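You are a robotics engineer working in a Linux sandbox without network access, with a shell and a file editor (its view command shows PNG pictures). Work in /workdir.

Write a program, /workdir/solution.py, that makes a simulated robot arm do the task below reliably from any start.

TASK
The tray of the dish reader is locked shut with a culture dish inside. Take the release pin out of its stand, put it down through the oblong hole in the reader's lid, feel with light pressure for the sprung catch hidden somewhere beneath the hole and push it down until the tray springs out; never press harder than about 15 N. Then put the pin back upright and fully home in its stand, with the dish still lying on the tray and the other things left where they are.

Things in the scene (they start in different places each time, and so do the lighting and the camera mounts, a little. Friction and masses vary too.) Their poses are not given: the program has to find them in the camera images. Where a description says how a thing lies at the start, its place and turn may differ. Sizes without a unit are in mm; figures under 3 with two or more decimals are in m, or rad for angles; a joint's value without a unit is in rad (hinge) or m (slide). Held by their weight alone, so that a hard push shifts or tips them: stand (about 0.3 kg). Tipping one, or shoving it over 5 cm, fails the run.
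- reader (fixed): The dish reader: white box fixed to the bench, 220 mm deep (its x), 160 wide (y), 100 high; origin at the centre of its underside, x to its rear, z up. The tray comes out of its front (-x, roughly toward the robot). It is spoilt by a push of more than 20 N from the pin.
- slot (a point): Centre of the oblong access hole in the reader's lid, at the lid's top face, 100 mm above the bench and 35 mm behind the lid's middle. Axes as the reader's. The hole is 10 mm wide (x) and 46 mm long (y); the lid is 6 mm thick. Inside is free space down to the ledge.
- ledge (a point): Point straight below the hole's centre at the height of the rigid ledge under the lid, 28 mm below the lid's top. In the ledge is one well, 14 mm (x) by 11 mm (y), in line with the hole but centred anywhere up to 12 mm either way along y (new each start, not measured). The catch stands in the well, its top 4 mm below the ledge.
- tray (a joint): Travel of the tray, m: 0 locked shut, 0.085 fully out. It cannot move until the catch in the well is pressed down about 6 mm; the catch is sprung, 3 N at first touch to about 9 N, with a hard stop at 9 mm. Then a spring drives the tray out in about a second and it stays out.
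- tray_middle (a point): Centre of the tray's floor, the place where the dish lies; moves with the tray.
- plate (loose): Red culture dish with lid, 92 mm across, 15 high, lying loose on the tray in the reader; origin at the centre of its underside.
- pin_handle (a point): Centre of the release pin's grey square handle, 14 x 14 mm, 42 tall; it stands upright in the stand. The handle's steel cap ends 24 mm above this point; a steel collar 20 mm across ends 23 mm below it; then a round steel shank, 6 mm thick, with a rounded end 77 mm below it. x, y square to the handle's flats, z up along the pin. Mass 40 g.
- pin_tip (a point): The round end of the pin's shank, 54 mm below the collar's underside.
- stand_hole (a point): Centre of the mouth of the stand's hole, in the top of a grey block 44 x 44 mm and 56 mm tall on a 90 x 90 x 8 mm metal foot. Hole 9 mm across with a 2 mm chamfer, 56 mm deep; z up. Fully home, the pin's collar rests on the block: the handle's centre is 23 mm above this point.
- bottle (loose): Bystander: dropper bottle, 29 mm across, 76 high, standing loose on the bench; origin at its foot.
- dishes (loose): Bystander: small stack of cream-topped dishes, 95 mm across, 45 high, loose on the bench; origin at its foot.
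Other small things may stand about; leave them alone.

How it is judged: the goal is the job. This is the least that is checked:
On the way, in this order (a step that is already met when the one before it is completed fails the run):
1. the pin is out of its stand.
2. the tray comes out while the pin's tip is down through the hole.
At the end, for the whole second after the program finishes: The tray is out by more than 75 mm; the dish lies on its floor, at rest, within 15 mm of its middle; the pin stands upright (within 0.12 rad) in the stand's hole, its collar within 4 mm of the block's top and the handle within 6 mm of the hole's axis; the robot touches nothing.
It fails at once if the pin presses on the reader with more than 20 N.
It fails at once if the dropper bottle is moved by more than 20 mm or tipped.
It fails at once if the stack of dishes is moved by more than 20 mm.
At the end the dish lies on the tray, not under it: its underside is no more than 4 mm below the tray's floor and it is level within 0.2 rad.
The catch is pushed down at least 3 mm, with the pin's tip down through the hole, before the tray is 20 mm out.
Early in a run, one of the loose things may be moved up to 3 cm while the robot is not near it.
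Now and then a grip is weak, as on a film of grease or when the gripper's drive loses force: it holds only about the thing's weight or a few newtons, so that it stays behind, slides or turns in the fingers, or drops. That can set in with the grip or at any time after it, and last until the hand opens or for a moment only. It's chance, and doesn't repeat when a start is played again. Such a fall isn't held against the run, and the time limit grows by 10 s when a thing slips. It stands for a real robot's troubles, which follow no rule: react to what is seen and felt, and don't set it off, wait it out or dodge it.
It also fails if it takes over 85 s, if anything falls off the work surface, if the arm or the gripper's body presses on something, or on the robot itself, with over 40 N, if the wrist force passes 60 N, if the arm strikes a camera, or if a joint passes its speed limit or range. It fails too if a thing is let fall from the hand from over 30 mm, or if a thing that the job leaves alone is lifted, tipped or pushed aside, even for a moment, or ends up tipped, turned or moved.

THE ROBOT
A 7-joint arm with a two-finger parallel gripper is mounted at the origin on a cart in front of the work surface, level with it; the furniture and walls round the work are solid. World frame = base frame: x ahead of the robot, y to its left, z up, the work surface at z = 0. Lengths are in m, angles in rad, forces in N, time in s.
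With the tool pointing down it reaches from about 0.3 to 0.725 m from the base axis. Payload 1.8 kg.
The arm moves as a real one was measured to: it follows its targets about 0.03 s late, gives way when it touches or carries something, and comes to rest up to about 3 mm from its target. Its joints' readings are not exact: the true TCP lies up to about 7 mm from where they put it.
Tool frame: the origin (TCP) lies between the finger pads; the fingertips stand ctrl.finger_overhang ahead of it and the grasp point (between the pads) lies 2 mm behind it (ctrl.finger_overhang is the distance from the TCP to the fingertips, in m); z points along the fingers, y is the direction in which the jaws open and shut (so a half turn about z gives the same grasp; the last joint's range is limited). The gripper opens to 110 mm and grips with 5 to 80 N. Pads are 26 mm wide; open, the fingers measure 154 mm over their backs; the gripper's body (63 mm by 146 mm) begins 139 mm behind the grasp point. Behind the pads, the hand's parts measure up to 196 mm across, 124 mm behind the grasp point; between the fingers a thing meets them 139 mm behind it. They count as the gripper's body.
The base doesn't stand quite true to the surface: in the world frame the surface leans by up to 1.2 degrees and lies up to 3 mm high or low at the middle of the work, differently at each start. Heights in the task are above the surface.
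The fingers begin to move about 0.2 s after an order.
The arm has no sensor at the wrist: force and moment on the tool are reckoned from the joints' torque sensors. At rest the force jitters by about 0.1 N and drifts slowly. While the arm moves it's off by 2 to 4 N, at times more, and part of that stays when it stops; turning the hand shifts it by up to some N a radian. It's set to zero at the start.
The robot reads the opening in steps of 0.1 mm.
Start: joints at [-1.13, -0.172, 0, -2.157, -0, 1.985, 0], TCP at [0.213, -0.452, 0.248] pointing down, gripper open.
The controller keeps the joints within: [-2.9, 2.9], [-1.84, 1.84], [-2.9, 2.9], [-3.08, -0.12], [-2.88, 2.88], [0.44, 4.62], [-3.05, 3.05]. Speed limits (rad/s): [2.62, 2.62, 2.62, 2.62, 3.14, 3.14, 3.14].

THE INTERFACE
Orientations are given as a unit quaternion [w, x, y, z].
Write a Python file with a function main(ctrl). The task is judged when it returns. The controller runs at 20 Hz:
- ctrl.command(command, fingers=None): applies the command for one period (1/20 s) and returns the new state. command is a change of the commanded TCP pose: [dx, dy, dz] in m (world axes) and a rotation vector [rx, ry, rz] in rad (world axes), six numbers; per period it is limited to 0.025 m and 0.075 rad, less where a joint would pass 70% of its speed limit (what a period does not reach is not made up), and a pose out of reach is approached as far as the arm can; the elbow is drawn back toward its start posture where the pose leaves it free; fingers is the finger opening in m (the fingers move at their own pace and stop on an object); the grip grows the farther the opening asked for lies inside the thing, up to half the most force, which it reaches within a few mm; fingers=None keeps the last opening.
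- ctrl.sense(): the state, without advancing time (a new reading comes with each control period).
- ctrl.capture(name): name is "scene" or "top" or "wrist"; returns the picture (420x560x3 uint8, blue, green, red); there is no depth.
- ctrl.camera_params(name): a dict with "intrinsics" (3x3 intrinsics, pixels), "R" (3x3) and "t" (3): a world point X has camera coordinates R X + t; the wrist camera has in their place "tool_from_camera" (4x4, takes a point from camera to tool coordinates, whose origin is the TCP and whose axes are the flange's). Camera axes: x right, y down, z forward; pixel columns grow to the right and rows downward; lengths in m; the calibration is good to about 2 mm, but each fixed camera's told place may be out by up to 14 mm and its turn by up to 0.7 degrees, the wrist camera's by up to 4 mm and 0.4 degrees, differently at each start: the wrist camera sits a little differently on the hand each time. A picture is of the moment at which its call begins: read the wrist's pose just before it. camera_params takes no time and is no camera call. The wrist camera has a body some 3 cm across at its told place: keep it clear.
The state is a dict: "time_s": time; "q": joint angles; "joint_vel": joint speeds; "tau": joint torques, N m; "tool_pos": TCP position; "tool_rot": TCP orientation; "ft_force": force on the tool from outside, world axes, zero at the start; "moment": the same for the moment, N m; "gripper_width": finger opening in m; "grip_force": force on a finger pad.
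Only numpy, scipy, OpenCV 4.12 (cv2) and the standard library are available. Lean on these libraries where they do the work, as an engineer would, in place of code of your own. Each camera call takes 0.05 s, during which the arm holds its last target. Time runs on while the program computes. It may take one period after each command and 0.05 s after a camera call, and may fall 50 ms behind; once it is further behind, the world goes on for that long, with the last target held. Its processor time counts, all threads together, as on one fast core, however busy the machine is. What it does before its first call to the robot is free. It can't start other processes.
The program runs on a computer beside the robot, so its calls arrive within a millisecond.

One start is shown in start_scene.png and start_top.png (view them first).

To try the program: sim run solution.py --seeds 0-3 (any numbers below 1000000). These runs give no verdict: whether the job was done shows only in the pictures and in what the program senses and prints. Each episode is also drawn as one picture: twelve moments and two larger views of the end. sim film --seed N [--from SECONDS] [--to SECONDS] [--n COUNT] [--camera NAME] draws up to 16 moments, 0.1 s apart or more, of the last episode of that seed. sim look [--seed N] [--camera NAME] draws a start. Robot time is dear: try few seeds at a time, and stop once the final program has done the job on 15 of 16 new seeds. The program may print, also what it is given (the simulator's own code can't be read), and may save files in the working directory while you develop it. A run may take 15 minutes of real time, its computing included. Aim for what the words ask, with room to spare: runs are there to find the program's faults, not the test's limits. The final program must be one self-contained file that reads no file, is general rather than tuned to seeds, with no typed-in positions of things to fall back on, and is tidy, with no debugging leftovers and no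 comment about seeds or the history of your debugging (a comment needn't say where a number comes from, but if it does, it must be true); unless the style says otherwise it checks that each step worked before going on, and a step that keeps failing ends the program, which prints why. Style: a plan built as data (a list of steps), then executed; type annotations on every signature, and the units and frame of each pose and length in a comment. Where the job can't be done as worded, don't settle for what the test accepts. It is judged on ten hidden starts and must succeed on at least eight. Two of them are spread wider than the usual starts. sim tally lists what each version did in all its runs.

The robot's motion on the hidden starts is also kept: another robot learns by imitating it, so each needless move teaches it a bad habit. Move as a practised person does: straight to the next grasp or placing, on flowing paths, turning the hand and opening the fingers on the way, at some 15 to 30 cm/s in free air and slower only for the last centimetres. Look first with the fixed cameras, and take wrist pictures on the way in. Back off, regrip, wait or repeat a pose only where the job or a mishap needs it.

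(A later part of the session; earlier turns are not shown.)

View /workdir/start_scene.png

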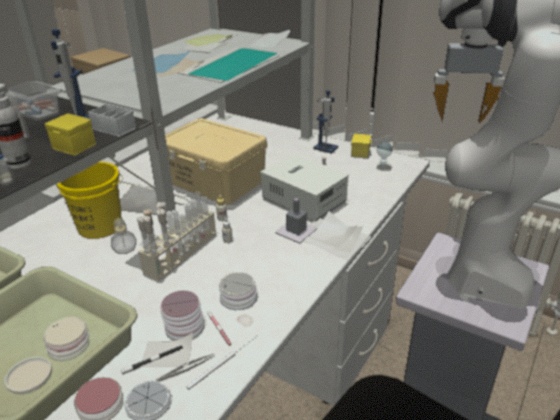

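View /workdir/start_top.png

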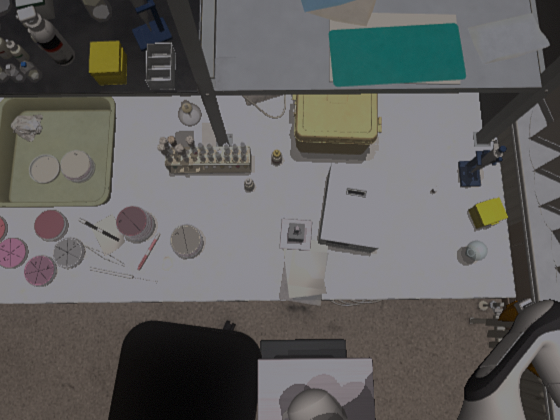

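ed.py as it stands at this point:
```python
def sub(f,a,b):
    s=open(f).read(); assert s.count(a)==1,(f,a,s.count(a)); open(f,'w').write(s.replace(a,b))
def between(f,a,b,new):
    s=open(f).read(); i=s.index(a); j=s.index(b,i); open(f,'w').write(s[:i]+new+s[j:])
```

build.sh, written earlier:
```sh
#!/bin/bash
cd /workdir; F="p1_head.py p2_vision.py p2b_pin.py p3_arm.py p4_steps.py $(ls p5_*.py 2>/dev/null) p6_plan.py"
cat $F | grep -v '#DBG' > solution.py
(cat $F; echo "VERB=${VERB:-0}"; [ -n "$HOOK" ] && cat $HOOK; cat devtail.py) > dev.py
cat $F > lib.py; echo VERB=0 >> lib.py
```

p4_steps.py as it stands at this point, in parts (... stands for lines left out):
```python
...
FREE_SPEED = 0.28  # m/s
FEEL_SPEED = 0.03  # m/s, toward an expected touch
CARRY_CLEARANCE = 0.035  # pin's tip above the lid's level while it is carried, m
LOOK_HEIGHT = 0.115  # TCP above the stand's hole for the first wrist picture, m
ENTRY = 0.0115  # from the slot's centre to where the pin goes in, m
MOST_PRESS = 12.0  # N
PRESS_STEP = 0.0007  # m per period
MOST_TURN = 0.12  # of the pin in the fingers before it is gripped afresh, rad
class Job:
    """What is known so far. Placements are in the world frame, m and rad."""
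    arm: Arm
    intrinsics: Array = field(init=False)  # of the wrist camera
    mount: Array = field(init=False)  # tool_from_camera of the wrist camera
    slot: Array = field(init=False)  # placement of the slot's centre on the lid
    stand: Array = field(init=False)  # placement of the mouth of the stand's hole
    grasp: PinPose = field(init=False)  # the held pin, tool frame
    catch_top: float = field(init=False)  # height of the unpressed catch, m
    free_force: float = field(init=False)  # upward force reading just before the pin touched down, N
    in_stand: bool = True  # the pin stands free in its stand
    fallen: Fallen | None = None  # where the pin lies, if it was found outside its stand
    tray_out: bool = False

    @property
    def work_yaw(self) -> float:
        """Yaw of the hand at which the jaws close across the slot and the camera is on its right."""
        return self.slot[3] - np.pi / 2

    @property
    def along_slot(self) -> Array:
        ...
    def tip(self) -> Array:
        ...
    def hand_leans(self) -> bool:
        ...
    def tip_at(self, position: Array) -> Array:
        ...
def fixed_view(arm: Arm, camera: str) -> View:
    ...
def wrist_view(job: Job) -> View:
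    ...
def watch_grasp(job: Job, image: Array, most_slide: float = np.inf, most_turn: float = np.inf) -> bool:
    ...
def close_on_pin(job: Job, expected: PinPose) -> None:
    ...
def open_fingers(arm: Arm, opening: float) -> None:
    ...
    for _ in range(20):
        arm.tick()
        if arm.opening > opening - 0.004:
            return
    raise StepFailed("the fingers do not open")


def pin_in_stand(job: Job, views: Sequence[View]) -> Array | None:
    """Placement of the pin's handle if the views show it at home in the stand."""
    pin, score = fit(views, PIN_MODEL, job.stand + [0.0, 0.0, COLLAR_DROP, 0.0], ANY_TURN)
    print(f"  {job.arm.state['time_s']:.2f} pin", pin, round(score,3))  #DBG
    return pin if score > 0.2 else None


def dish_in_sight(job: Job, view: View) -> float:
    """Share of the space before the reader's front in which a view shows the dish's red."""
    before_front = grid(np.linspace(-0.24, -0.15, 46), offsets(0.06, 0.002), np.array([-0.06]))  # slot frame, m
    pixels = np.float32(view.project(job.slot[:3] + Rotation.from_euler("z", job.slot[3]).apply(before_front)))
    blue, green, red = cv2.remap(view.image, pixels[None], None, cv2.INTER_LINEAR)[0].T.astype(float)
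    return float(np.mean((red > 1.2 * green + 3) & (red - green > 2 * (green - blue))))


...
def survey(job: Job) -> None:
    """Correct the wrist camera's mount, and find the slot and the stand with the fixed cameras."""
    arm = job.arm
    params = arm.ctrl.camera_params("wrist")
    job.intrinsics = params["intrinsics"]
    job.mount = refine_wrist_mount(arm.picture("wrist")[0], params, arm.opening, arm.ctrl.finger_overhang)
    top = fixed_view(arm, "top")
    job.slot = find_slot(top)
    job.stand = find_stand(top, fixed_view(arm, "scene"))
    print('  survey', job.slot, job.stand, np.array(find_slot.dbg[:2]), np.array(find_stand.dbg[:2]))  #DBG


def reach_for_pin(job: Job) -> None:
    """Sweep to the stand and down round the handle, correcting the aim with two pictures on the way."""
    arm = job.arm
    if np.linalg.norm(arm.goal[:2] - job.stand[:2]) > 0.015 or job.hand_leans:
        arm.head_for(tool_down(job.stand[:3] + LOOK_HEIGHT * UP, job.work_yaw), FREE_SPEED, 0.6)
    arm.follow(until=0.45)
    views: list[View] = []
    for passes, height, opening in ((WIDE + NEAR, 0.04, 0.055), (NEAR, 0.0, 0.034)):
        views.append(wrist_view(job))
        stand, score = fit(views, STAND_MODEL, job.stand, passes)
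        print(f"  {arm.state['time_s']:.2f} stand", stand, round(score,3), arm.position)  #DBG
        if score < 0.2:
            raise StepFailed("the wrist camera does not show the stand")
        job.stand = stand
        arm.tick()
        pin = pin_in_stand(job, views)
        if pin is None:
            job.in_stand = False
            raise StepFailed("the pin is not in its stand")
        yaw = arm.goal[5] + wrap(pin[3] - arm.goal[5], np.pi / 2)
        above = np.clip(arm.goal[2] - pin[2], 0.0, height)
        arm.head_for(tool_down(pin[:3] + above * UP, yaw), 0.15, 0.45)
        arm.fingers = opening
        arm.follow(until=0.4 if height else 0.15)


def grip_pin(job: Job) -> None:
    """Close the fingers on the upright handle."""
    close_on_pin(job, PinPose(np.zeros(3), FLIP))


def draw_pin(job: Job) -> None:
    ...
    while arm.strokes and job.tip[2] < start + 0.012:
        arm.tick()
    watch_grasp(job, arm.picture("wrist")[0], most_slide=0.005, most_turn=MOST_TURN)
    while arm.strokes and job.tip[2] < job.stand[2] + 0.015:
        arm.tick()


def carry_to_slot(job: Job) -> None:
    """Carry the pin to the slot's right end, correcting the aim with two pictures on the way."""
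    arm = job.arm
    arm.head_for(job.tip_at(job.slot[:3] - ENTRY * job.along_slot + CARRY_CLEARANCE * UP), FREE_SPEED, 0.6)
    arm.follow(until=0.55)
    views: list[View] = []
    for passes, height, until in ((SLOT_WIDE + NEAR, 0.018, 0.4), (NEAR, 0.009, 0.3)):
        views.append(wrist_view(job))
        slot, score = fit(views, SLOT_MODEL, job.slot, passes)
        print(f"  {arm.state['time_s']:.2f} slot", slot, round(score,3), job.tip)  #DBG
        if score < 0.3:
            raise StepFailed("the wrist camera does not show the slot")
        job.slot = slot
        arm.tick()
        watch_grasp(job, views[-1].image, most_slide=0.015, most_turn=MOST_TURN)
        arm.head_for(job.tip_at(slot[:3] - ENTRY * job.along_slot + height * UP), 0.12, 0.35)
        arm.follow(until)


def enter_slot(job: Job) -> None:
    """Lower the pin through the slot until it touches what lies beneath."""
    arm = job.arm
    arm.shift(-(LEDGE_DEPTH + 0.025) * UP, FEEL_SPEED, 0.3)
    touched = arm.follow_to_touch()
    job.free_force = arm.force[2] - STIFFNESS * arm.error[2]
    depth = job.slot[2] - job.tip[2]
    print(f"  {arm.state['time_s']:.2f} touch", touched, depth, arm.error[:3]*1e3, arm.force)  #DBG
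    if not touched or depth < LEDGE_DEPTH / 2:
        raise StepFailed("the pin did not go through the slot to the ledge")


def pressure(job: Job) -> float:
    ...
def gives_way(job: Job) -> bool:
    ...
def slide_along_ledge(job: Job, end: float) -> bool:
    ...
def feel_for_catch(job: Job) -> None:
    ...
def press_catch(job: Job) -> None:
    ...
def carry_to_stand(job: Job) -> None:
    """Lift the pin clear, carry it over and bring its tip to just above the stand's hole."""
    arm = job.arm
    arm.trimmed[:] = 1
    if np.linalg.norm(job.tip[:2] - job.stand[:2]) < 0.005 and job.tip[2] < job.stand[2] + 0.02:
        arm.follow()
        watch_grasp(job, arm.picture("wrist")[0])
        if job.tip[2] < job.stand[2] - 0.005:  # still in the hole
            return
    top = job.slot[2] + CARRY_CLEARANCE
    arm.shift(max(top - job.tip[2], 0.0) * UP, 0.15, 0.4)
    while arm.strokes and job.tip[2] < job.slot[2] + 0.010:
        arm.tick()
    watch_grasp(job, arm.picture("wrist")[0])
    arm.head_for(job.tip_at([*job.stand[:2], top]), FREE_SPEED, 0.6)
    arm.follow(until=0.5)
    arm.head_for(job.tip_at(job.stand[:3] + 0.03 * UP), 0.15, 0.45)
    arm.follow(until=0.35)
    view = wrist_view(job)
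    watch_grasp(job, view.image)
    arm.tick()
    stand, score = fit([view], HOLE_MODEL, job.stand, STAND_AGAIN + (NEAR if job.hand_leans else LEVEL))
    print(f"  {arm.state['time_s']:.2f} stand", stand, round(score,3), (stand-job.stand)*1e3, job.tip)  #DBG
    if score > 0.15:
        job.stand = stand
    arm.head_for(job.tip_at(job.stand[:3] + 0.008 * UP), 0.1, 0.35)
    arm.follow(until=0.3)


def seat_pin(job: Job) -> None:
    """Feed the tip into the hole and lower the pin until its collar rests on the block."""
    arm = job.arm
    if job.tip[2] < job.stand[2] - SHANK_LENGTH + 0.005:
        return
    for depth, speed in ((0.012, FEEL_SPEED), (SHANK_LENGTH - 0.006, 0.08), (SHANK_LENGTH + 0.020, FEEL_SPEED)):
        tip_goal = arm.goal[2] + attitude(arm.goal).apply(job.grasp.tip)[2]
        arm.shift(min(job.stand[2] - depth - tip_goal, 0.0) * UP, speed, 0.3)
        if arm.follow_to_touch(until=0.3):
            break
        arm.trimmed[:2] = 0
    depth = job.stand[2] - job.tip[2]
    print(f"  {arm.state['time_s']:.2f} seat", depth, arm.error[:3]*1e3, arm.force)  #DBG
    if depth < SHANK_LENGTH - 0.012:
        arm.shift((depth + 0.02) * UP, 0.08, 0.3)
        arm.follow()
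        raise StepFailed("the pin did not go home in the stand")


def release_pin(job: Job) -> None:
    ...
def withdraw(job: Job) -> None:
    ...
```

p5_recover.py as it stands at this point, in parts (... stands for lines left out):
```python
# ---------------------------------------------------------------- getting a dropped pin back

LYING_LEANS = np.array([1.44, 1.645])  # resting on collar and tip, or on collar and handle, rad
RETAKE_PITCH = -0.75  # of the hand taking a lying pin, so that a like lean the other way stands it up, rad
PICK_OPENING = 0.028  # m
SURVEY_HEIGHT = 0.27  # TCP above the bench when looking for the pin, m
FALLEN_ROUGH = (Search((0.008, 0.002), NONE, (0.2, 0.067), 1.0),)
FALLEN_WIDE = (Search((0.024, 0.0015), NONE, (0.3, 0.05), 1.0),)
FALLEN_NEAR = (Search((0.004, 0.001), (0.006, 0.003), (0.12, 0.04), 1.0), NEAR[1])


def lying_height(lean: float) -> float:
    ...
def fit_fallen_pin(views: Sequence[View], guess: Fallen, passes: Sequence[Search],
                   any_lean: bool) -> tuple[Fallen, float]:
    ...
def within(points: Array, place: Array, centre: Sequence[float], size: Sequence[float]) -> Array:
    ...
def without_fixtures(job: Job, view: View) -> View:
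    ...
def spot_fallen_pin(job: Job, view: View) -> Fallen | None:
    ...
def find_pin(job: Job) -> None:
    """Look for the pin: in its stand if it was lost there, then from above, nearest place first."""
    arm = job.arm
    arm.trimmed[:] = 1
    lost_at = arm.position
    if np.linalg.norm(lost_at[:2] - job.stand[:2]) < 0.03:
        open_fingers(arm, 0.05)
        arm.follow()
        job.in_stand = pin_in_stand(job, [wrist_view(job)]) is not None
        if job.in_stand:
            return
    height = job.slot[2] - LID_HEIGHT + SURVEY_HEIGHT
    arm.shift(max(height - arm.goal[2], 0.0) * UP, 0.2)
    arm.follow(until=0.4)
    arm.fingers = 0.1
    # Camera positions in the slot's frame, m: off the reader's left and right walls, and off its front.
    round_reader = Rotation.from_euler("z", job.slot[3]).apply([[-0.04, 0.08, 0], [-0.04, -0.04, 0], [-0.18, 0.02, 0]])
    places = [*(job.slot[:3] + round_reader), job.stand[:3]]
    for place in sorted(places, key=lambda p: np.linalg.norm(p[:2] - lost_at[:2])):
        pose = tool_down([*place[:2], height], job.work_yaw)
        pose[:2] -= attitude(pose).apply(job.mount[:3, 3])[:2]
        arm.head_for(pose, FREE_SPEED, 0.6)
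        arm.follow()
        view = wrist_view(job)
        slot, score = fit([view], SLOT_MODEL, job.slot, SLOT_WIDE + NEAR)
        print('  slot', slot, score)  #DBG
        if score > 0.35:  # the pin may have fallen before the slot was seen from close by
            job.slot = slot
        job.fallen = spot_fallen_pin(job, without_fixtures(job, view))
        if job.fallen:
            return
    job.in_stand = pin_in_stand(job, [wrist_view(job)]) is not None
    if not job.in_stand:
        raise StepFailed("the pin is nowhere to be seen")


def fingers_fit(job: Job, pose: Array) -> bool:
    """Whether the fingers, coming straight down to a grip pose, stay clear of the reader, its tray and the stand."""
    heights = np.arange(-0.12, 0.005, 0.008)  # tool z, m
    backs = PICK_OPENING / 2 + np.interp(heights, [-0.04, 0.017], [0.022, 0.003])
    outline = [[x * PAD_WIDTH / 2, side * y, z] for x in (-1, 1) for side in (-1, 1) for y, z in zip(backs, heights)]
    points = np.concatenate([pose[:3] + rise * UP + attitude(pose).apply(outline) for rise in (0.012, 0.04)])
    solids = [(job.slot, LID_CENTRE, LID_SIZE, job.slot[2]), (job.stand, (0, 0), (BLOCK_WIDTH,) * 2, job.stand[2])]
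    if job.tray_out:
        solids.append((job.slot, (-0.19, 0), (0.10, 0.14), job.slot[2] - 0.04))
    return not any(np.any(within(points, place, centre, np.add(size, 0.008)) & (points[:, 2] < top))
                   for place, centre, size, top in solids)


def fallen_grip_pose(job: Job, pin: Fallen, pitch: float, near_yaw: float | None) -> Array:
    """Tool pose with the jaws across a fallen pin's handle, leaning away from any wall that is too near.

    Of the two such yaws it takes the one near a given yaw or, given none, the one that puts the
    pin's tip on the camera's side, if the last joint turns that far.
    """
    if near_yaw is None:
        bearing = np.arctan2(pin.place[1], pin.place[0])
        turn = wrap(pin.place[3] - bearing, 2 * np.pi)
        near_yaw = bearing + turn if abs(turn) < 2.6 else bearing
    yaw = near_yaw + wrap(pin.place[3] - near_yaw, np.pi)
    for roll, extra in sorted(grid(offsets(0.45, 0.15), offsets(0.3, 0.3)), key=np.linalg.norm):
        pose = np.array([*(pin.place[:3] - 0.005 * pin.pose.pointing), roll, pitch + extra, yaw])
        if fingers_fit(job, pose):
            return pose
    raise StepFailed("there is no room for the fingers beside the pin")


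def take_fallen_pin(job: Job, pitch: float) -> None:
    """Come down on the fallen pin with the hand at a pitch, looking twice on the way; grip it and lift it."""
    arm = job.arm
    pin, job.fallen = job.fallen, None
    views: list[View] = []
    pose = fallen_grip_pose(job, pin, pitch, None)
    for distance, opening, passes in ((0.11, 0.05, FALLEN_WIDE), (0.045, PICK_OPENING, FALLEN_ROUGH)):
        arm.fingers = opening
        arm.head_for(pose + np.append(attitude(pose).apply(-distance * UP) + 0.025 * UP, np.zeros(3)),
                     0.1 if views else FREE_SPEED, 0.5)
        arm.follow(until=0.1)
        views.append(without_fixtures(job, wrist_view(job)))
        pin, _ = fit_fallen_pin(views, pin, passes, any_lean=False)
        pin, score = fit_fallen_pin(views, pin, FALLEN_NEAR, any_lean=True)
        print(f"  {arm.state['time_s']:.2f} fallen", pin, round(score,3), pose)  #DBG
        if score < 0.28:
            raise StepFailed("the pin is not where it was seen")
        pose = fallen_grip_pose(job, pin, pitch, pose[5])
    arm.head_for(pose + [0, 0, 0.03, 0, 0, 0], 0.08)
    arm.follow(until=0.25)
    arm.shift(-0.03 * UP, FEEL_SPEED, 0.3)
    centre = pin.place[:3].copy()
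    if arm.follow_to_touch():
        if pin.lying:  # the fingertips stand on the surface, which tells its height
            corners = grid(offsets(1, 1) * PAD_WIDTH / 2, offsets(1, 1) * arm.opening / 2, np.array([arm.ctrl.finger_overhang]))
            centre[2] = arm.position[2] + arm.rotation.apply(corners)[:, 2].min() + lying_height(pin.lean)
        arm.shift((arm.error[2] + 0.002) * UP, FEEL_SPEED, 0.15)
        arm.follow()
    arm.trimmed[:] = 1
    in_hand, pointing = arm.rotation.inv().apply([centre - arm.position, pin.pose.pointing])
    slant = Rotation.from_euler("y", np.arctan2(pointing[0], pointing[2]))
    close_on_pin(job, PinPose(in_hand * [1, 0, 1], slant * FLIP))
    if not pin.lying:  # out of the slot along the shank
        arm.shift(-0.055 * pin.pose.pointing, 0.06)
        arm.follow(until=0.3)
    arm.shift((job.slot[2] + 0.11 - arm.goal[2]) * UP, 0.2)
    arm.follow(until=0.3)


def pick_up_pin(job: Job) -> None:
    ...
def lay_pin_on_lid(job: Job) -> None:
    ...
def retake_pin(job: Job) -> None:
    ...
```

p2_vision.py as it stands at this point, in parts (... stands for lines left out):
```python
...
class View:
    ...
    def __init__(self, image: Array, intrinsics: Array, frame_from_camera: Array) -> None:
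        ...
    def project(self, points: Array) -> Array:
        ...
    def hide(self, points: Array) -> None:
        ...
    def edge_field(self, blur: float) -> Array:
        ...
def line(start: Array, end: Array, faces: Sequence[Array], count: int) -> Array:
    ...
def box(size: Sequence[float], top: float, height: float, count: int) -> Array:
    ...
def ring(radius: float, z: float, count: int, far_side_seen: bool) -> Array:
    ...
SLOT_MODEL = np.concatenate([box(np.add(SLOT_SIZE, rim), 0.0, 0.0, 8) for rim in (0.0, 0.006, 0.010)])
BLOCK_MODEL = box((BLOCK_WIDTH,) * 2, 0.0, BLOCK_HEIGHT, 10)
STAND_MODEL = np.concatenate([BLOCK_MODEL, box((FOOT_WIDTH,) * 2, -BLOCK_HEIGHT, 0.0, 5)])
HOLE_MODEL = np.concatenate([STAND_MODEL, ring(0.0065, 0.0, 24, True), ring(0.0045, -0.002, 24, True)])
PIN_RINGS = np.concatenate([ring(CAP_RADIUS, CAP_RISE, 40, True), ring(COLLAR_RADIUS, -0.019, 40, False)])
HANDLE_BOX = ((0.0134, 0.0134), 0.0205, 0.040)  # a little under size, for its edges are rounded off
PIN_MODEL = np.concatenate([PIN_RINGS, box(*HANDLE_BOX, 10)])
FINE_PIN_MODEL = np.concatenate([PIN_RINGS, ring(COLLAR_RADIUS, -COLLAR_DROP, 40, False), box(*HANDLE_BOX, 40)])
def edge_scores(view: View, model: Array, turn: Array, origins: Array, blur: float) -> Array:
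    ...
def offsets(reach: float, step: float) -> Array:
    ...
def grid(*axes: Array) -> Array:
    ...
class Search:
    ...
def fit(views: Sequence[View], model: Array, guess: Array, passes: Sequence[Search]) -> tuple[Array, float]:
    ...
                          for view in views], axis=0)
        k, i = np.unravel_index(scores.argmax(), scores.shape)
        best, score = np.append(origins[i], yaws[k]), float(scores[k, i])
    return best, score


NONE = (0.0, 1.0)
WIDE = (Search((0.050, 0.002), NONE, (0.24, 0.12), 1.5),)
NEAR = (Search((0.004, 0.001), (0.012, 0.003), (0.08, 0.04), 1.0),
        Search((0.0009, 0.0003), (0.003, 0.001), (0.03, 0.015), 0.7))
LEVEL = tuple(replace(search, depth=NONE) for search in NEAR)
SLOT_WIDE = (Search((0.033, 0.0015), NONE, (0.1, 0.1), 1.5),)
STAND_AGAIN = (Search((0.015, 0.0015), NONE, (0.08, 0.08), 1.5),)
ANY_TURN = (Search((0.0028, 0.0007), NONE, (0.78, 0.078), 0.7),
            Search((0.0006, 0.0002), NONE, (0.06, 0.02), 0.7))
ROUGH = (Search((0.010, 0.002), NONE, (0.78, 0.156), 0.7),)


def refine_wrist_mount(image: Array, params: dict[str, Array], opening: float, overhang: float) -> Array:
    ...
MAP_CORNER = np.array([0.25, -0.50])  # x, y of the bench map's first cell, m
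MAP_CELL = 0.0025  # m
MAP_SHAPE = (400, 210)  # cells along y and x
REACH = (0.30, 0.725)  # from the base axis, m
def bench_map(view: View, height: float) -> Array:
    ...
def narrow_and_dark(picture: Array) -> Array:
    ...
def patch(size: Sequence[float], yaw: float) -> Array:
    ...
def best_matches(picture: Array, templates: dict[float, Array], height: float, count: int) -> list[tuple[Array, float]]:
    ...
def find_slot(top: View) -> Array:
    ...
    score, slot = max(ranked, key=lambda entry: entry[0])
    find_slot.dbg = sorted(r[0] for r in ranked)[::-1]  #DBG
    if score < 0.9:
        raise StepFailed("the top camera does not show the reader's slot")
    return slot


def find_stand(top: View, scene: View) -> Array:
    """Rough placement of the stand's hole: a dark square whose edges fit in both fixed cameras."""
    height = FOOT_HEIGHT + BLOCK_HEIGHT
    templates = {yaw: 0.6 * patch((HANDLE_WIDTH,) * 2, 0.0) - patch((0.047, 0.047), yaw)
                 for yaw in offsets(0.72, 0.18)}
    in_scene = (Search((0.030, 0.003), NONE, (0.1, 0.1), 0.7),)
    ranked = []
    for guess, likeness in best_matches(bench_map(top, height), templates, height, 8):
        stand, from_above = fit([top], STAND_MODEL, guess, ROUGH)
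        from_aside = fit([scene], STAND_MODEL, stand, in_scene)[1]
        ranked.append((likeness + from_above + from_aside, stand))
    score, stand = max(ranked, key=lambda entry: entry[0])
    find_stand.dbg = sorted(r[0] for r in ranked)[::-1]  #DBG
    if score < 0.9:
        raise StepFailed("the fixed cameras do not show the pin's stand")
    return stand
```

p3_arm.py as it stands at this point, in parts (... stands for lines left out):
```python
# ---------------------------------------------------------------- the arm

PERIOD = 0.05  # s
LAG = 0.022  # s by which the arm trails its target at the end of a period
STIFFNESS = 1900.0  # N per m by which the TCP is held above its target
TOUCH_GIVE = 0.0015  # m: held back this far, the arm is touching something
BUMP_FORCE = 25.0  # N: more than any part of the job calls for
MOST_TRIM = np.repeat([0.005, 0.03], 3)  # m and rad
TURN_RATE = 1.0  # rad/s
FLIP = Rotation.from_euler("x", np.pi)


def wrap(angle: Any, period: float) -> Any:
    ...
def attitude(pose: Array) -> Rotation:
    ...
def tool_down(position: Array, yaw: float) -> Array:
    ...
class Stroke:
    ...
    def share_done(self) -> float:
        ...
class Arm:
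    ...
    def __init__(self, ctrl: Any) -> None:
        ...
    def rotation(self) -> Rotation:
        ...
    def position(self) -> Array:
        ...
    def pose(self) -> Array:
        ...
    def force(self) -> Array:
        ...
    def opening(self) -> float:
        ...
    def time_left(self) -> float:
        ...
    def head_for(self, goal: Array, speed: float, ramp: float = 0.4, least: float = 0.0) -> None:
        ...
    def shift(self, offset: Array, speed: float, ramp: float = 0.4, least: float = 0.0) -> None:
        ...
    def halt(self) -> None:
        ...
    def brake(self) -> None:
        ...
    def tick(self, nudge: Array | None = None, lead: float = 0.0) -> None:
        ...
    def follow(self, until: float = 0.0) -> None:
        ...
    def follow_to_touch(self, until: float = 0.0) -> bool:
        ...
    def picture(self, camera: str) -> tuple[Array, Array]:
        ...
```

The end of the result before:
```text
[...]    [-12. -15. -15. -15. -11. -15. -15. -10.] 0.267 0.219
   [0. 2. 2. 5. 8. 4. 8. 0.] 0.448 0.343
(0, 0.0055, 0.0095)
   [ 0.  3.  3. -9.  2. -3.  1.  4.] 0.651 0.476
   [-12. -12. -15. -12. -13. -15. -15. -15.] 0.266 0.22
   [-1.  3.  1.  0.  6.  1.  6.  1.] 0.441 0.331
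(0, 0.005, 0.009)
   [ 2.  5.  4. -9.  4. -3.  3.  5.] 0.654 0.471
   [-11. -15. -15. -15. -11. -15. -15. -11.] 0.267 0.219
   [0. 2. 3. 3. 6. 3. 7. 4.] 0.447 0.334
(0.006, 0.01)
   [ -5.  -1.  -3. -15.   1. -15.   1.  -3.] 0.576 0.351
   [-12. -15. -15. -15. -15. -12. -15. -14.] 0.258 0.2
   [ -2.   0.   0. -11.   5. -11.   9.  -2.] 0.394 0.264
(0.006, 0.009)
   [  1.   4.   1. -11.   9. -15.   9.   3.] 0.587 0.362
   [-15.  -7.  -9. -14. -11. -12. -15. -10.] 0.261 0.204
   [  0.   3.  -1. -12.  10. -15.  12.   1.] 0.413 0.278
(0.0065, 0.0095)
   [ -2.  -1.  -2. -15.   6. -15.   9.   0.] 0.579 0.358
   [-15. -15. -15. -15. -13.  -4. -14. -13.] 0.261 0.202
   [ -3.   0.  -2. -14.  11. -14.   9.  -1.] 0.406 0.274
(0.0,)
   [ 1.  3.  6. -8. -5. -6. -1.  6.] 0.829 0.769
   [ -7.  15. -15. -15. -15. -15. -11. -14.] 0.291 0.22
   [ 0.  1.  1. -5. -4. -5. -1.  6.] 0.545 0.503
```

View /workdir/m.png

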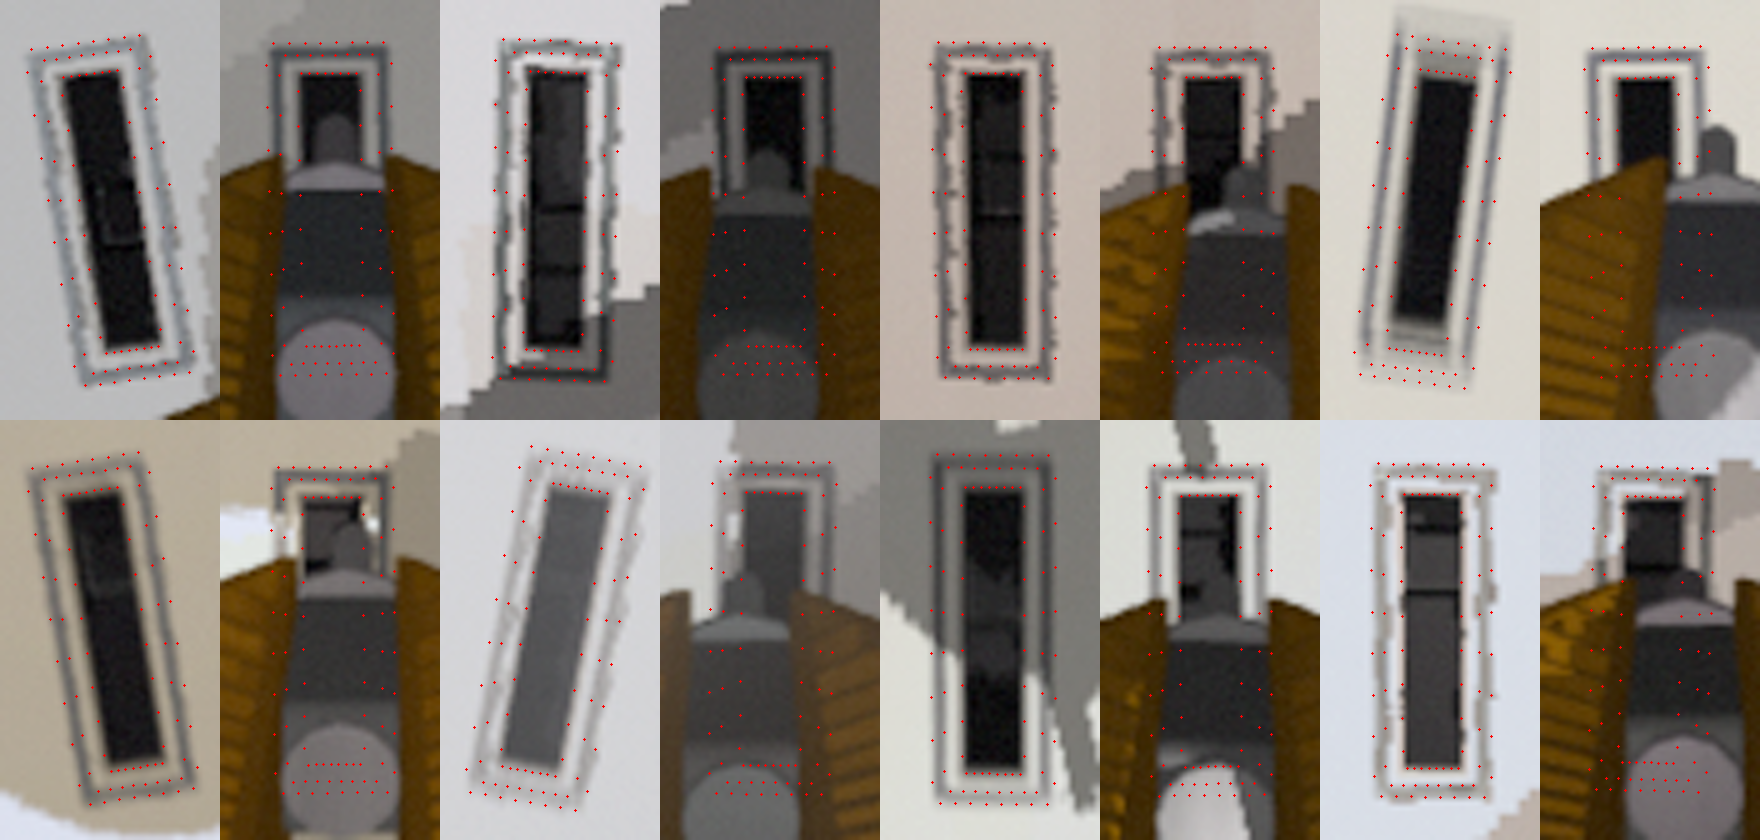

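```bash
cd /workdir; python3 - <<'E'
from ed import *
between('p4_steps.py','def reach_for_pin','def grip_pin','''def sight_stand(job: Job) -> View:
    """Find the stand in a wrist picture, searching farther afield if it is not near where it was."""
    for passes in (WIDE, VERY_WIDE):
        view = wrist_view(job)
        stand, score = fit([view], STAND_MODEL, job.stand, passes + NEAR)
        print(f"  {job.arm.state['time_s']:.2f} stand", stand, round(score,3), job.arm.position)  #DBG
        if score > 0.28:
            job.stand, job.stand_rivals = stand, []
            return view
        job.arm.follow()
    if job.stand_rivals:
        job.stand = job.stand_rivals.pop(0)
    raise StepFailed("the wrist camera does not show the stand")


def reach_for_pin(job: Job) -> None:
    """Sweep to the stand and down round the handle, correcting the aim with two pictures on the way."""
    arm = job.arm

    def aim(pin: Array, above: float, opening: float) -> None:
        """Head for a height (m) above the handle, squaring the jaws to its nearest flats."""
        above = np.clip(arm.goal[2] - pin[2], 0.0, above)
        yaw = arm.goal[5] + wrap(pin[3] - arm.goal[5], np.pi / 2)
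        arm.head_for(tool_down(pin[:3] + above * UP, yaw), 0.15, 0.45)
        arm.fingers = opening

    if np.linalg.norm(arm.goal[:2] - job.stand[:2]) > 0.015 or job.hand_leans:
        arm.head_for(tool_down(job.stand[:3] + LOOK_HEIGHT * UP, job.work_yaw), FREE_SPEED, 0.6)
    arm.follow(until=0.4)
    views = [sight_stand(job)]
    arm.tick()
    aim(fit_standing_pin(job, views)[0], 0.04, 0.055)
    arm.follow(until=0.45)
    views.append(wrist_view(job))
    job.stand, _ = fit(views, STAND_MODEL, job.stand, NEAR)
    print(f"  {arm.state['time_s']:.2f} stand", job.stand, round(_,3), arm.position)  #DBG
    arm.tick()
    pin, job.in_stand = fit_standing_pin(job, views)
    if not job.in_stand:
        raise StepFailed("the pin is not in its stand")
    aim(pin, 0.0, 0.034)
    arm.follow(until=0.15)


''')
between('p4_steps.py','def pin_in_stand','def dish_in_sight','''def fit_standing_pin(job: Job, views: Sequence[View]) -> tuple[Array, bool]:
    """Best placement of the handle of a pin at home in the stand, and whether the views do show it there."""
    pin, score = fit(views, PIN_MODEL, job.stand + [0.0, 0.0, COLLAR_DROP, 0.0], ANY_TURN)
    print(f"  {job.arm.state['time_s']:.2f} pin", pin, round(score,3))  #DBG
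    return pin, score > 0.2


''')
for f in ('p4_steps.py','p5_recover.py'):
    s=open(f).read().replace('job.in_stand = pin_in_stand(job, [wrist_view(job)]) is not None','_, job.in_stand = fit_standing_pin(job, [wrist_view(job)])');open(f,'w').write(s)
between('p4_steps.py','def carry_to_slot','def enter_slot','''def carry_to_slot(job: Job) -> None:
    """Carry the pin over and glide down along the slot to its right end, with two pictures on the way."""
    arm = job.arm
    arm.head_for(job.tip_at(job.slot[:3] + 0.03 * job.along_slot + CARRY_CLEARANCE * UP), FREE_SPEED, 0.6)
    arm.follow(until=0.4)
    views: list[View] = []
    for passes, least_score, height, until in ((SLOT_WIDE + NEAR, 0.3, 0.018, 0.65), (NEAR, 0.2, 0.009, 0.3)):
        views.append(wrist_view(job))
        slot, score = fit(views, SLOT_MODEL, job.slot, passes)
        print(f"  {arm.state['time_s']:.2f} slot", slot, round(score,3), job.tip)  #DBG
        if score < least_score:
            raise StepFailed("the wrist camera does not show the slot")
        job.slot = slot
        arm.head_for(job.tip_at(slot[:3] - ENTRY * job.along_slot + height * UP), 0.1, 0.4)
        arm.tick()
        watch_grasp(job, views[-1].image, most_slide=0.015, most_turn=MOST_TURN)
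        arm.follow(until)


''')
sub('p4_steps.py','''    arm.shift(-(LEDGE_DEPTH + 0.025) * UP, FEEL_SPEED, 0.3)
''','''    entry = job.slot[:3] - ENTRY * job.along_slot
    arm.head_for(job.tip_at(entry - (LEDGE_DEPTH + 0.02) * UP), FEEL_SPEED, 0.3)
''')
sub('p4_steps.py','''    arm.head_for(job.tip_at(entry - (LEDGE_DEPTH + 0.02) * UP), FEEL_SPEED, 0.3)
''','''    arm.head_for(job.tip_at(entry + 0.009 * UP), 0.1, 0.3)  # takes up a slip seen in the last picture
    arm.shift(-(LEDGE_DEPTH + 0.029) * UP, FEEL_SPEED, 0.3)
''')
sub('p4_steps.py','''    if score > 0.15:
        job.stand = stand
''','''    if score > 0.2 and np.linalg.norm(stand[:2] - job.stand[:2]) < 0.006 and not job.hole_missed:
        job.stand = stand
    else:  # the fingers hide half the stand from here, so step aside for a full view
        arm.shift(0.055 * job.along_slot + 0.02 * UP, 0.15)
        arm.follow()
        sight_stand(job)
        arm.head_for(job.tip_at(job.stand[:3] + 0.03 * UP), 0.15)
        arm.follow(until=0.3)
''')
sub('p4_steps.py','''    if depth < SHANK_LENGTH - 0.012:
''','''    job.hole_missed = depth < SHANK_LENGTH - 0.012
    if job.hole_missed:
''')
sub('p4_steps.py','    tray_out: bool = False\n','    tray_out: bool = False\n    hole_missed: bool = False  # at the last try to seat the pin\n')
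sub('p4_steps.py',"    grasp: PinPose =","    stand_rivals: list[Array] = field(init=False)  # other placements to try until it is seen from close by\n    grasp: PinPose =")
sub('p4_steps.py','job.stand = find_stand(','job.stand, *job.stand_rivals = find_stand(')
between('p2_vision.py','def find_stand','    height = FOOT','''def find_stand(top: View, scene: View) -> list[Array]:
    """Rough placements of the stand's hole, likeliest first: dark squares whose edges fit in both cameras."""
''')
between('p2_vision.py','    score, stand = max(ranked','\n\n\n' ,'''    find_stand.dbg = sorted(r[0] for r in ranked)[::-1]  #DBG
    stands = [stand for score, stand in sorted(ranked, key=lambda entry: -entry[0]) if score > 0.8]
    if not stands:
        raise StepFailed("the fixed cameras do not show the pin's stand")
    return stands''')
sub('p2_vision.py','WIDE = (Search((0.050, 0.002), NONE, (0.24, 0.12), 1.5),)','WIDE = (Search((0.054, 0.002), NONE, (0.24, 0.12), 1.5),)\nVERY_WIDE = (Search((0.110, 0.002), NONE, (0.78, 0.13), 1.5),)')
sub('p2_vision.py','Search((0.015, 0.0015), NONE, (0.08, 0.08), 1.5)','Search((0.036, 0.0015), NONE, (0.08, 0.08), 1.5)')
sub('p3_arm.py','BUMP_FORCE = 25.0','BUMP_FORCE = 28.0')
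sub('p5_recover.py','PICK_OPENING = 0.028','PICK_OPENING = 0.025')
sub('p5_recover.py','''def fingers_fit(job: Job, pose: Array) -> bool:
    """Whether the fingers, coming straight down to a grip pose, stay clear of the reader, its tray and the stand."""''','''def clashes(job: Job, pose: Array) -> int:
    """How many points on the fingers' backs meet the reader, its tray or the stand on the way down to a grip pose."""''')
sub('p5_recover.py','''not any(np.any(within(points, place, centre, np.add(size, 0.008)) & (points[:, 2] < top))
                   for''','''sum(np.count_nonzero(within(points, place, centre, np.add(size, 0.008)) & (points[:, 2] < top))
               for''')
between('p5_recover.py','    for roll, extra in','\n\n\ndef take_fallen','''    position = pin.place[:3] - 0.005 * pin.pose.pointing
    tilts = sorted(grid(offsets(0.45, 0.15), offsets(0.3, 0.3)), key=np.linalg.norm)
    poses = [np.array([*position, roll, pitch + extra, yaw]) for roll, extra in tilts]
    return min(poses, key=lambda pose: clashes(job, pose))''')
E
HOOK=hook1.py ./build.sh;  sim run dev.py --seeds 3 | sed 's/np.float64//g' | grep -v ' red '; ./build.sh; sim run dev.py --seeds 12-17 > o1.txt; grep -v ' red \| grasp' o1.txt
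```

```text
seed 3: ran (77.19 s, 1.29 s of it while the program computed)
  peaks (forces smoothed over 0.04 s; joint_speed as a share of its limit): {'wrist_N': 10.0, 'joint_speed': 0.43}
  printed:
      survey [ 0.59   -0.2075  0.1     0.    ] [ 0.4885  0.1     0.064  -0.18  ] [1.6281 1.018 ] [1.5242 1.1867]
      2.65 stand [ 0.4877  0.1186  0.058  -0.06  ] 0.395 [0.4801 0.084  0.1807]
      2.75 pin [ 0.4872  0.1179  0.081  -0.196 ] 0.359
      3.30 stand [ 0.4877  0.1183  0.058  -0.06  ] 0.388 [0.4876 0.1126 0.1392]
      3.40 pin [ 0.4872  0.118   0.081  -0.234 ] 0.326
      4.50 gripped 0.011868 40.58912245733154 [0.2   0.    0.002] -0.01 0.30175721645355225
      4.95 grasp [0.2   0.    0.002] -0.01 [-0.57    0.     76.9981] 0.318
    6.5 s: could not carry the pin to the slot: the pin has left the fingers
      slot [ 0.5896 -0.1893  0.092   0.06  ] 0.6592268347740173
      8.10 spot Fallen(place=array([ 0.5828, -0.0837, -0.002 ,  2.1194]), lean=(1.645)) 0.539 [([0.58, -0.08, 0.0, 2.09], 1.57, 0.4), ([0.58, -0.09, 0.0, 5.24], 1.57, 0.27), ([0.29, -0.13, 0.0, 3.07], 1.57, 0.22)]
      12.76 fallen Fallen(place=array([ 0.5818, -0.0969, -0.011 ,  2.2144]), lean=(1.44)) 0.553 [ 0.5854 -0.088  -0.0024  0.3     0.3     2.1194]
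      14.06 fallen Fallen(place=array([ 0.5814, -0.0912, -0.002 ,  2.1344]), lean=(1.645)) 0.409 [ 0.5848 -0.1009 -0.0103  0.45    0.3     2.2144]
    15.6 s: could not pick up the pin: the fingers closed to 0.4 mm, not on the handle
      slot [ 0.5893 -0.1899  0.092   0.06  ] 0.6743244528770447
      21.11 spot Fallen(place=array([ 0.565 , -0.0862,  0.002 ,  1.8056]), lean=(1.645)) 0.557 [([0.56, -0.09, 0.0, 1.77], 1.57, 0.38), ([0.57, -0.09, 0.0, 4.97], 1.57, 0.26), ([0.29, -0.12, 0.0, 3.07], 1.57, 0.17)]
      25.25 fallen Fallen(place=array([ 0.5647, -0.0909, -0.001 ,  1.8056]), lean=(1.645)) 0.454 [ 0.5662 -0.091   0.0016  0.      0.3     1.8056]
      26.45 fallen Fallen(place=array([ 0.5645, -0.0896,  0.002 ,  1.8056]), lean=(1.645)) 0.462 [ 0.5659 -0.0957 -0.0014  0.15    0.3     1.8056]
    28.1 s: could not pick up the pin: the fingers closed to 0.4 mm, not on the handle
      slot [ 0.5891 -0.1895  0.094   0.06  ] 0.6916473507881165
      33.30 spot Fallen(place=array([ 0.5618, -0.0864, -0.005 ,  1.6228]), lean=(1.645)) 0.585 [([0.56, -0.09, 0.0, 1.64], 1.57, 0.45), ([0.56, -0.09, 0.0, 4.78], 1.57, 0.29), ([0.3, -0.12, 0.0, 0.0], 1.57, 0.15)]
      37.27 fallen Fallen(place=array([ 0.5617, -0.0896,  0.004 ,  1.6378]), lean=(1.44)) 0.469 [ 0.5621 -0.0914 -0.0054  0.      0.      1.6228]
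      38.38 fallen Fallen(place=array([ 0.5611, -0.0893,  0.004 ,  1.6228]), lean=(1.645)) 0.411 [ 0.5621 -0.0946  0.0047  0.      0.3     1.6378]
      40.67 gripped 0.011592 40.59201341068729 [ 7.386  -0.     11.0829] 1.9395893693519901 0.2709199786186218
      49.17 fallen Fallen(place=array([ 0.5114, -0.1722,  0.099 , -1.5108]), lean=(1.645)) 0.477 [ 0.5124 -0.164   0.104   0.     -0.75   -1.5108]
      50.38 fallen Fallen(place=array([ 0.5116, -0.1712,  0.101 , -1.5108]), lean=(1.645)) 0.494 [ 0.5111 -0.1672  0.0986  0.     -0.75   -1.5108]
      52.58 gripped 0.010074 40.241829325700564 [-6.3519  0.     13.4456] 0.9148350852827415 0.45165956020355225
      53.27 grasp [-6.3519  0.     13.4456] 0.915 [54.6676  0.     60.4095] 0.422
      55.73 grasp [-5.7836  0.     13.9647] 0.899 [54.4767  0.     61.8989] 0.503
      55.83 stand [ 0.4886  0.1196  0.061  -0.06  ] 0.374 [0.9657 1.2929 3.     0.    ] [0.4875 0.1189 0.0891]
      57.88 seat 0.054025823012839376 [-0.1779  0.7082  2.2654] [ 0.3165 -3.0165  5.4351]
      59.12 pin [0.4884 0.1205 0.084  0.096 ] 0.418
      60.38 stand [ 0.4876  0.1186  0.057  -0.06  ] 0.395 [0.4876 0.1169 0.1717]
      60.48 pin [0.4874 0.1181 0.08   0.134 ] 0.306
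      61.02 stand [ 0.4876  0.1183  0.057  -0.06  ] 0.386 [0.4868 0.1179 0.1372]
      61.12 pin [ 0.4878  0.1181  0.08   -0.06  ] 0.276
      62.23 gripped 0.011316 40.39951571750464 [0. 0. 0.] -0.01 0.31002694368362427
      62.67 grasp [0. 0. 0.] -0.01 [-0.77    0.     76.9962] 0.311
      64.28 slot [ 0.5899 -0.189   0.091   0.06  ] 0.702 [ 0.581  -0.1446  0.1285]
      64.38 grasp [ 0.005 -0.    -0.5  ] -0.01 [-0.765   0.     76.4962] 0.356
      64.58 slot [ 0.5899 -0.189   0.091   0.045 ] 0.69 [ 0.5877 -0.165   0.1273]
      64.67 grasp [ 0.005 -0.    -0.5  ] -0.01 [-0.765   0.     76.4962] 0.355
      66.58 touch True 0.026894857202712244 [0.5282 0.0398 2.4448] [-0.7779 -0.239   5.4034]
      67.08 grasp [ 0.002 -0.    -1.   ] -0.002 [-0.152   0.     75.9998] 0.328
      67.62 grasp [ 0.001 -0.    -0.5  ] -0.002 [-0.153   0.     76.4998] 0.367
      67.83 grasp [ 0.005 -0.    -0.5  ] -0.01 [-0.765   0.     76.4962] 0.373
      67.83 found at 3.965416236612172 30.89485720271225
      70.22 grasp [ 0.005 -0.    -0.5  ] -0.01 [-0.765   0.     76.4962] 0.356
      72.17 grasp [0. 0. 0.] -0.01 [-0.77    0.     76.9962] 0.353
      72.28 stand [ 0.4883  0.1183  0.057  -0.06  ] 0.243 [0.7 0.  0.  0. ] [0.4872 0.1186 0.0871]
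      74.38 seat 0.05470224845576128 [0.474  0.1729 3.1375] [-1.8381 -2.6509  8.7326]
      75.58 pin [0.4885 0.1178 0.08   0.174 ] 0.29
    Done: the tray is out and the pin is back in its stand.
    id 4f2c2
seed 3 drawn, picture: /workdir/pics/film_29_3.png
1 run
seed 12: ran (19.58 s, 0.18 s of it while the program computed)
  peaks (forces smoothed over 0.04 s; joint_speed as a share of its limit): {'wrist_N': 7.36, 'joint_speed': 0.33}
  printed:
      survey [ 0.5975 -0.095   0.1    -0.2   ] [ 0.5455  0.177   0.064  -0.36  ] [1.6669 1.0672] [1.6621 1.1588]
      3.00 stand [ 0.5437  0.1743  0.061  -0.385 ] 0.483 [0.5387 0.1636 0.1794]
      3.10 pin [ 0.5435  0.1746  0.084  -0.405 ] 0.486
      3.65 stand [ 0.5436  0.1738  0.062  -0.385 ] 0.471 [0.5441 0.1753 0.1413]
      3.75 pin [ 0.5431  0.1743  0.085  -0.405 ] 0.457
      4.85 gripped 0.011868 41.69976144883549 [-0.4  0.   0. ] 0.0 0.3933618366718292
      6.70 slot [ 0.5987 -0.0965  0.1    -0.2   ] 0.693 [ 0.5975 -0.0453  0.1348]
      7.00 slot [ 0.5987 -0.0965  0.1    -0.2   ] 0.693 [ 0.6024 -0.0707  0.1333]
      9.05 touch True 0.028478999770973984 [0.2956 0.0507 2.3608] [-3.8421  2.6308  7.4304]
      10.50 found at 7.5912780585244555 32.478999770973985
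      14.75 stand [ 0.5436  0.1738  0.062  -0.37  ] 0.37 [ 0.  0.  0. 15.] [0.5434 0.1732 0.0926]
      16.85 seat 0.055414169924094876 [0.4247 0.1414 2.4255] [-3.7802  0.8498 10.3561]
      18.05 pin [ 0.5436  0.174   0.085  -0.118 ] 0.478
    Done: the tray is out and the pin is back in its stand.
    id fe2fe
seed 13: ran (18.77 s, 0.17 s of it while the program computed)
  peaks (forces smoothed over 0.04 s; joint_speed as a share of its limit): {'wrist_N': 7.31, 'joint_speed': 0.28}
  printed:
      survey [ 0.65   -0.1075  0.1    -0.1   ] [ 0.645  0.046  0.064 -0.36 ] [1.6689 1.2262] [1.6104 1.1994]
      2.80 stand [ 0.6303  0.0463  0.06   -0.415 ] 0.458 [0.633  0.0323 0.1802]
      2.90 pin [ 0.6312  0.0461  0.083  -0.337 ] 0.362
      3.45 stand [ 0.6303  0.0463  0.06   -0.415 ] 0.415 [0.6362 0.0451 0.1403]
      3.55 pin [ 0.6312  0.046   0.083  -0.357 ] 0.349
      4.65 gripped 0.011868 40.41371456464503 [0. 0. 0.] 0.0 0.3213585615158081
      6.20 slot [ 0.6379 -0.109   0.092  -0.14  ] 0.688 [ 0.6491 -0.0601  0.1352]
      6.55 slot [ 0.6379 -0.1091  0.093  -0.14  ] 0.68 [ 0.6491 -0.0859  0.1311]
      8.55 touch True 0.027371611774420948 [ 0.2716 -0.0041  1.9684] [3.1894 2.6444 6.3802]
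      10.10 found at 8.37721950133537 31.371611774420952
      14.00 stand [ 0.6306  0.046   0.06   -0.415 ] 0.252 [ 0.3 -0.3  0.   0. ] [0.6301 0.0463 0.0902]
      16.05 seat 0.054949760722398495 [ 0.4251 -0.4502  2.8901] [1.4778 2.1806 6.13  ]
      17.25 pin [ 0.6302  0.0453  0.083  -0.239 ] 0.366
    Done: the tray is out and the pin is back in its stand.
    id d549a
seed 14: ran (20.73 s, 0.18 s of it while the program computed)
  peaks (forces smoothed over 0.04 s; joint_speed as a share of its limit): {'wrist_N': 7.66, 'joint_speed': 0.32}
  printed:
      survey [ 0.635  -0.1575  0.1     0.2   ] [0.538 0.311 0.064 0.18 ] [1.5702 0.8354] [1.6635 1.1703]
      3.40 stand [0.5386 0.3033 0.06   0.155 ] 0.425 [0.5308 0.2936 0.1799]
      3.50 pin [ 0.5384  0.3037  0.083  -0.039 ] 0.313
      4.05 stand [0.5386 0.303  0.06   0.155 ] 0.411 [0.5388 0.305  0.1409]
      4.15 pin [ 0.5384  0.3035  0.083  -0.079 ] 0.322
      5.25 gripped 0.011868 40.672702050651424 [ 0.4    0.    -0.004] 0.01 0.3274993300437927
      7.80 slot [ 0.6342 -0.1643  0.098   0.215 ] 0.71 [ 0.6243 -0.1093  0.1343]
      8.15 slot [ 0.6342 -0.1645  0.099   0.215 ] 0.708 [ 0.6298 -0.1366  0.1321]
      10.20 touch True 0.02819997202089644 [0.5166 0.0748 2.64  ] [-1.2703  1.0095  6.0742]
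      10.85 found at -3.6862834169958782 32.199972020896446
      15.90 stand [0.5383 0.303  0.06   0.155 ] 0.328 [-0.3  0.   0.   0. ] [0.5386 0.3024 0.0906]
      18.00 seat 0.05526991235482711 [0.47   0.1095 2.5703] [-4.429  -0.8968 12.4154]
      19.20 pin [0.5383 0.3039 0.083  0.311 ] 0.318
    Done: the tray is out and the pin is back in its stand.
    id 27988
seed 15: ran (29.32 s, 0.23 s of it while the program computed)
  peaks (forces smoothed over 0.04 s; joint_speed as a share of its limit): {'wrist_N': 7.88, 'joint_speed': 0.36}
  printed:
      survey [ 0.625  -0.1175  0.1    -0.3   ] [0.4565 0.2635 0.064  0.    ] [1.5938 1.1458] [1.4983 1.1283]
      3.15 stand [0.4555 0.265  0.061  0.04  ] 0.405 [0.4507 0.2473 0.1803]
      3.25 pin [ 0.4557  0.264   0.084  -0.116 ] 0.355
      3.80 stand [0.455  0.2634 0.059  0.055 ] 0.357 [0.4561 0.2639 0.1411]
      3.90 pin [ 0.4548  0.2623  0.082  -0.061 ] 0.346
      5.00 gripped 0.012834 42.407078688622846 [-0.7998  0.     -0.016 ] -0.02 0.3776668608188629
      7.40 slot [ 0.6277 -0.121   0.085  -0.3   ] 0.295 [ 0.6253 -0.0737  0.1344]
    7.4 s: could not carry the pin to the slot: the wrist camera does not show the slot
      9.85 stand [0.4553 0.2631 0.059  0.055 ] 0.427 [ 0.3 -0.3  0.   0. ] [0.4546 0.2636 0.0895]
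      11.95 seat 0.05555244972803643 [0.3247 0.1998 2.2852] [-0.5026 -1.7484  7.5008]
      12.35 stand [0.4555 0.2628 0.06   0.04  ] 0.403 [0.4557 0.2605 0.0802]
      12.45 pin [ 0.455   0.2609  0.083  -0.272 ] 0.426
      13.00 stand [0.4555 0.2628 0.06   0.04  ] 0.413 [0.4556 0.2607 0.0802]
      13.10 pin [ 0.455   0.2611  0.083  -0.254 ] 0.427
      14.20 gripped 0.011868 41.07766389643075 [-0.2    0.    -0.004] -0.02 0.4143472909927368
      16.60 slot [ 0.6277 -0.1203  0.085  -0.3   ] 0.301 [ 0.6255 -0.074   0.1344]
      17.00 slot [ 0.6264 -0.1201  0.086  -0.275 ] 0.387 [ 0.6304 -0.0996  0.1281]
      18.90 touch True 0.024210617171757307 [0.2742 0.0399 2.1286] [-0.739   0.1894  8.4083]
      19.70 found at -1.4001713387170094 28.21061717175731
      24.50 stand [0.4552 0.2631 0.06   0.055 ] 0.414 [-0.3  0.3  0.  15. ] [0.455  0.263  0.0906]
      26.55 seat 0.054279032871196536 [0.3548 0.2241 2.0591] [-0.0167 -0.9     4.2236]
      27.75 pin [ 0.4554  0.2622  0.083  -0.239 ] 0.413
    Done: the tray is out and the pin is back in its stand.
    id d954f
seed 16: ran (18.92 s, 0.12 s of it while the program computed)
  peaks (forces smoothed over 0.04 s; joint_speed as a share of its limit): {'wrist_N': 9.14, 'joint_speed': 0.31}
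  printed:
      survey [ 0.6125 -0.185   0.1    -0.1   ] [ 0.535  0.128  0.064 -0.36 ] [1.6247 1.0649] [1.3573 1.1014]
      2.80 stand [ 0.5439  0.1467  0.065  -0.345 ] 0.404 [0.5251 0.11   0.1807]
      2.90 pin [ 0.5441  0.1467  0.088  -0.171 ] 0.362
      3.45 stand [ 0.5439  0.1464  0.065  -0.345 ] 0.422 [0.5412 0.1409 0.1438]
      3.55 pin [ 0.5439  0.1466  0.088  -0.189 ] 0.327
      4.65 gripped 0.011868 40.00004919595085 [-0.6  0.   0. ] 0.0 0.3801206350326538
      6.75 slot [ 0.6208 -0.1651  0.099  -0.1   ] 0.67 [ 0.6109 -0.1384  0.1345]
      7.00 slot [ 0.6209 -0.1648  0.096  -0.1   ] 0.565 [ 0.6162 -0.156   0.1341]
      9.00 touch True 0.026884020410369316 [0.1448 0.3232 2.4549] [-2.5357  0.1745  6.6418]
      10.35 found at -6.799491486462007 27.13488465221435
      14.15 stand [ 0.5436  0.1464  0.065  -0.345 ] 0.315 [-0.3  0.   0.   0. ] [0.5437 0.1458 0.0953]
      16.25 seat 0.055515517128894784 [ 0.5489 -0.1843  2.3245] [-3.129  -0.5296  7.4644]
      17.45 pin [ 0.5443  0.1464  0.088  -0.131 ] 0.28
    Done: the tray is out and the pin is back in its stand.
    id ec1e0
seed 17: ran (19.54 s, 0.19 s of it while the program computed)
  peaks (forces smoothed over 0.04 s; joint_speed as a share of its limit): {'wrist_N': 7.68, 'joint_speed': 0.46}
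  printed:
      survey [ 0.6175 -0.2     0.1     0.    ] [ 0.5    0.098  0.064 -0.36 ] [1.6767 0.9625] [1.6088 1.1039]
      2.65 stand [ 0.5167  0.0967  0.06   -0.415 ] 0.462 [0.4902 0.0802 0.1809]
      2.75 pin [ 0.5172  0.0962  0.083  -0.435 ] 0.405
      3.30 stand [ 0.5168  0.0966  0.062  -0.43  ] 0.458 [0.5118 0.0968 0.1404]
      3.40 pin [ 0.517   0.0959  0.085  -0.43  ] 0.389
      4.50 gripped 0.011868 41.05173335870177 [-0.5999  0.     -0.012 ] -0.02 0.4203580319881439
      6.50 slot [ 0.6365 -0.2051  0.093  -0.085 ] 0.709 [ 0.61   -0.1526  0.1345]
      6.90 slot [ 0.6365 -0.2051  0.093  -0.085 ] 0.713 [ 0.6209 -0.1823  0.1295]
      8.95 touch True 0.028786585318780672 [0.3413 0.1583 2.0522] [0.7799 1.308  5.7671]
      10.25 found at 5.062497626438292 32.78658531878067
      14.70 stand [ 0.5171  0.0966  0.062  -0.47  ] 0.368 [  0.3   0.    0.  -40. ] [0.5164 0.097  0.0919]
      16.80 seat 0.055237432519993745 [0.545  0.2053 2.6014] [-1.484   0.0844 16.1272]
      18.00 pin [ 0.5173  0.095   0.085  -0.002 ] 0.399
    Done: the tray is out and the pin is back in its stand.
    id a2f83
seed 12 drawn, picture: /workdir/pics/film_35_12.png
seed 13 drawn, picture: /workdir/pics/film_35_13.png
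seed 14 drawn, picture: /workdir/pics/film_35_14.png
seed 15 drawn, picture: /workdir/pics/film_35_15.png
seed 16 drawn, picture: /workdir/pics/film_35_16.png
seed 17 drawn, picture: /workdir/pics/film_35_17.png
6 run
```

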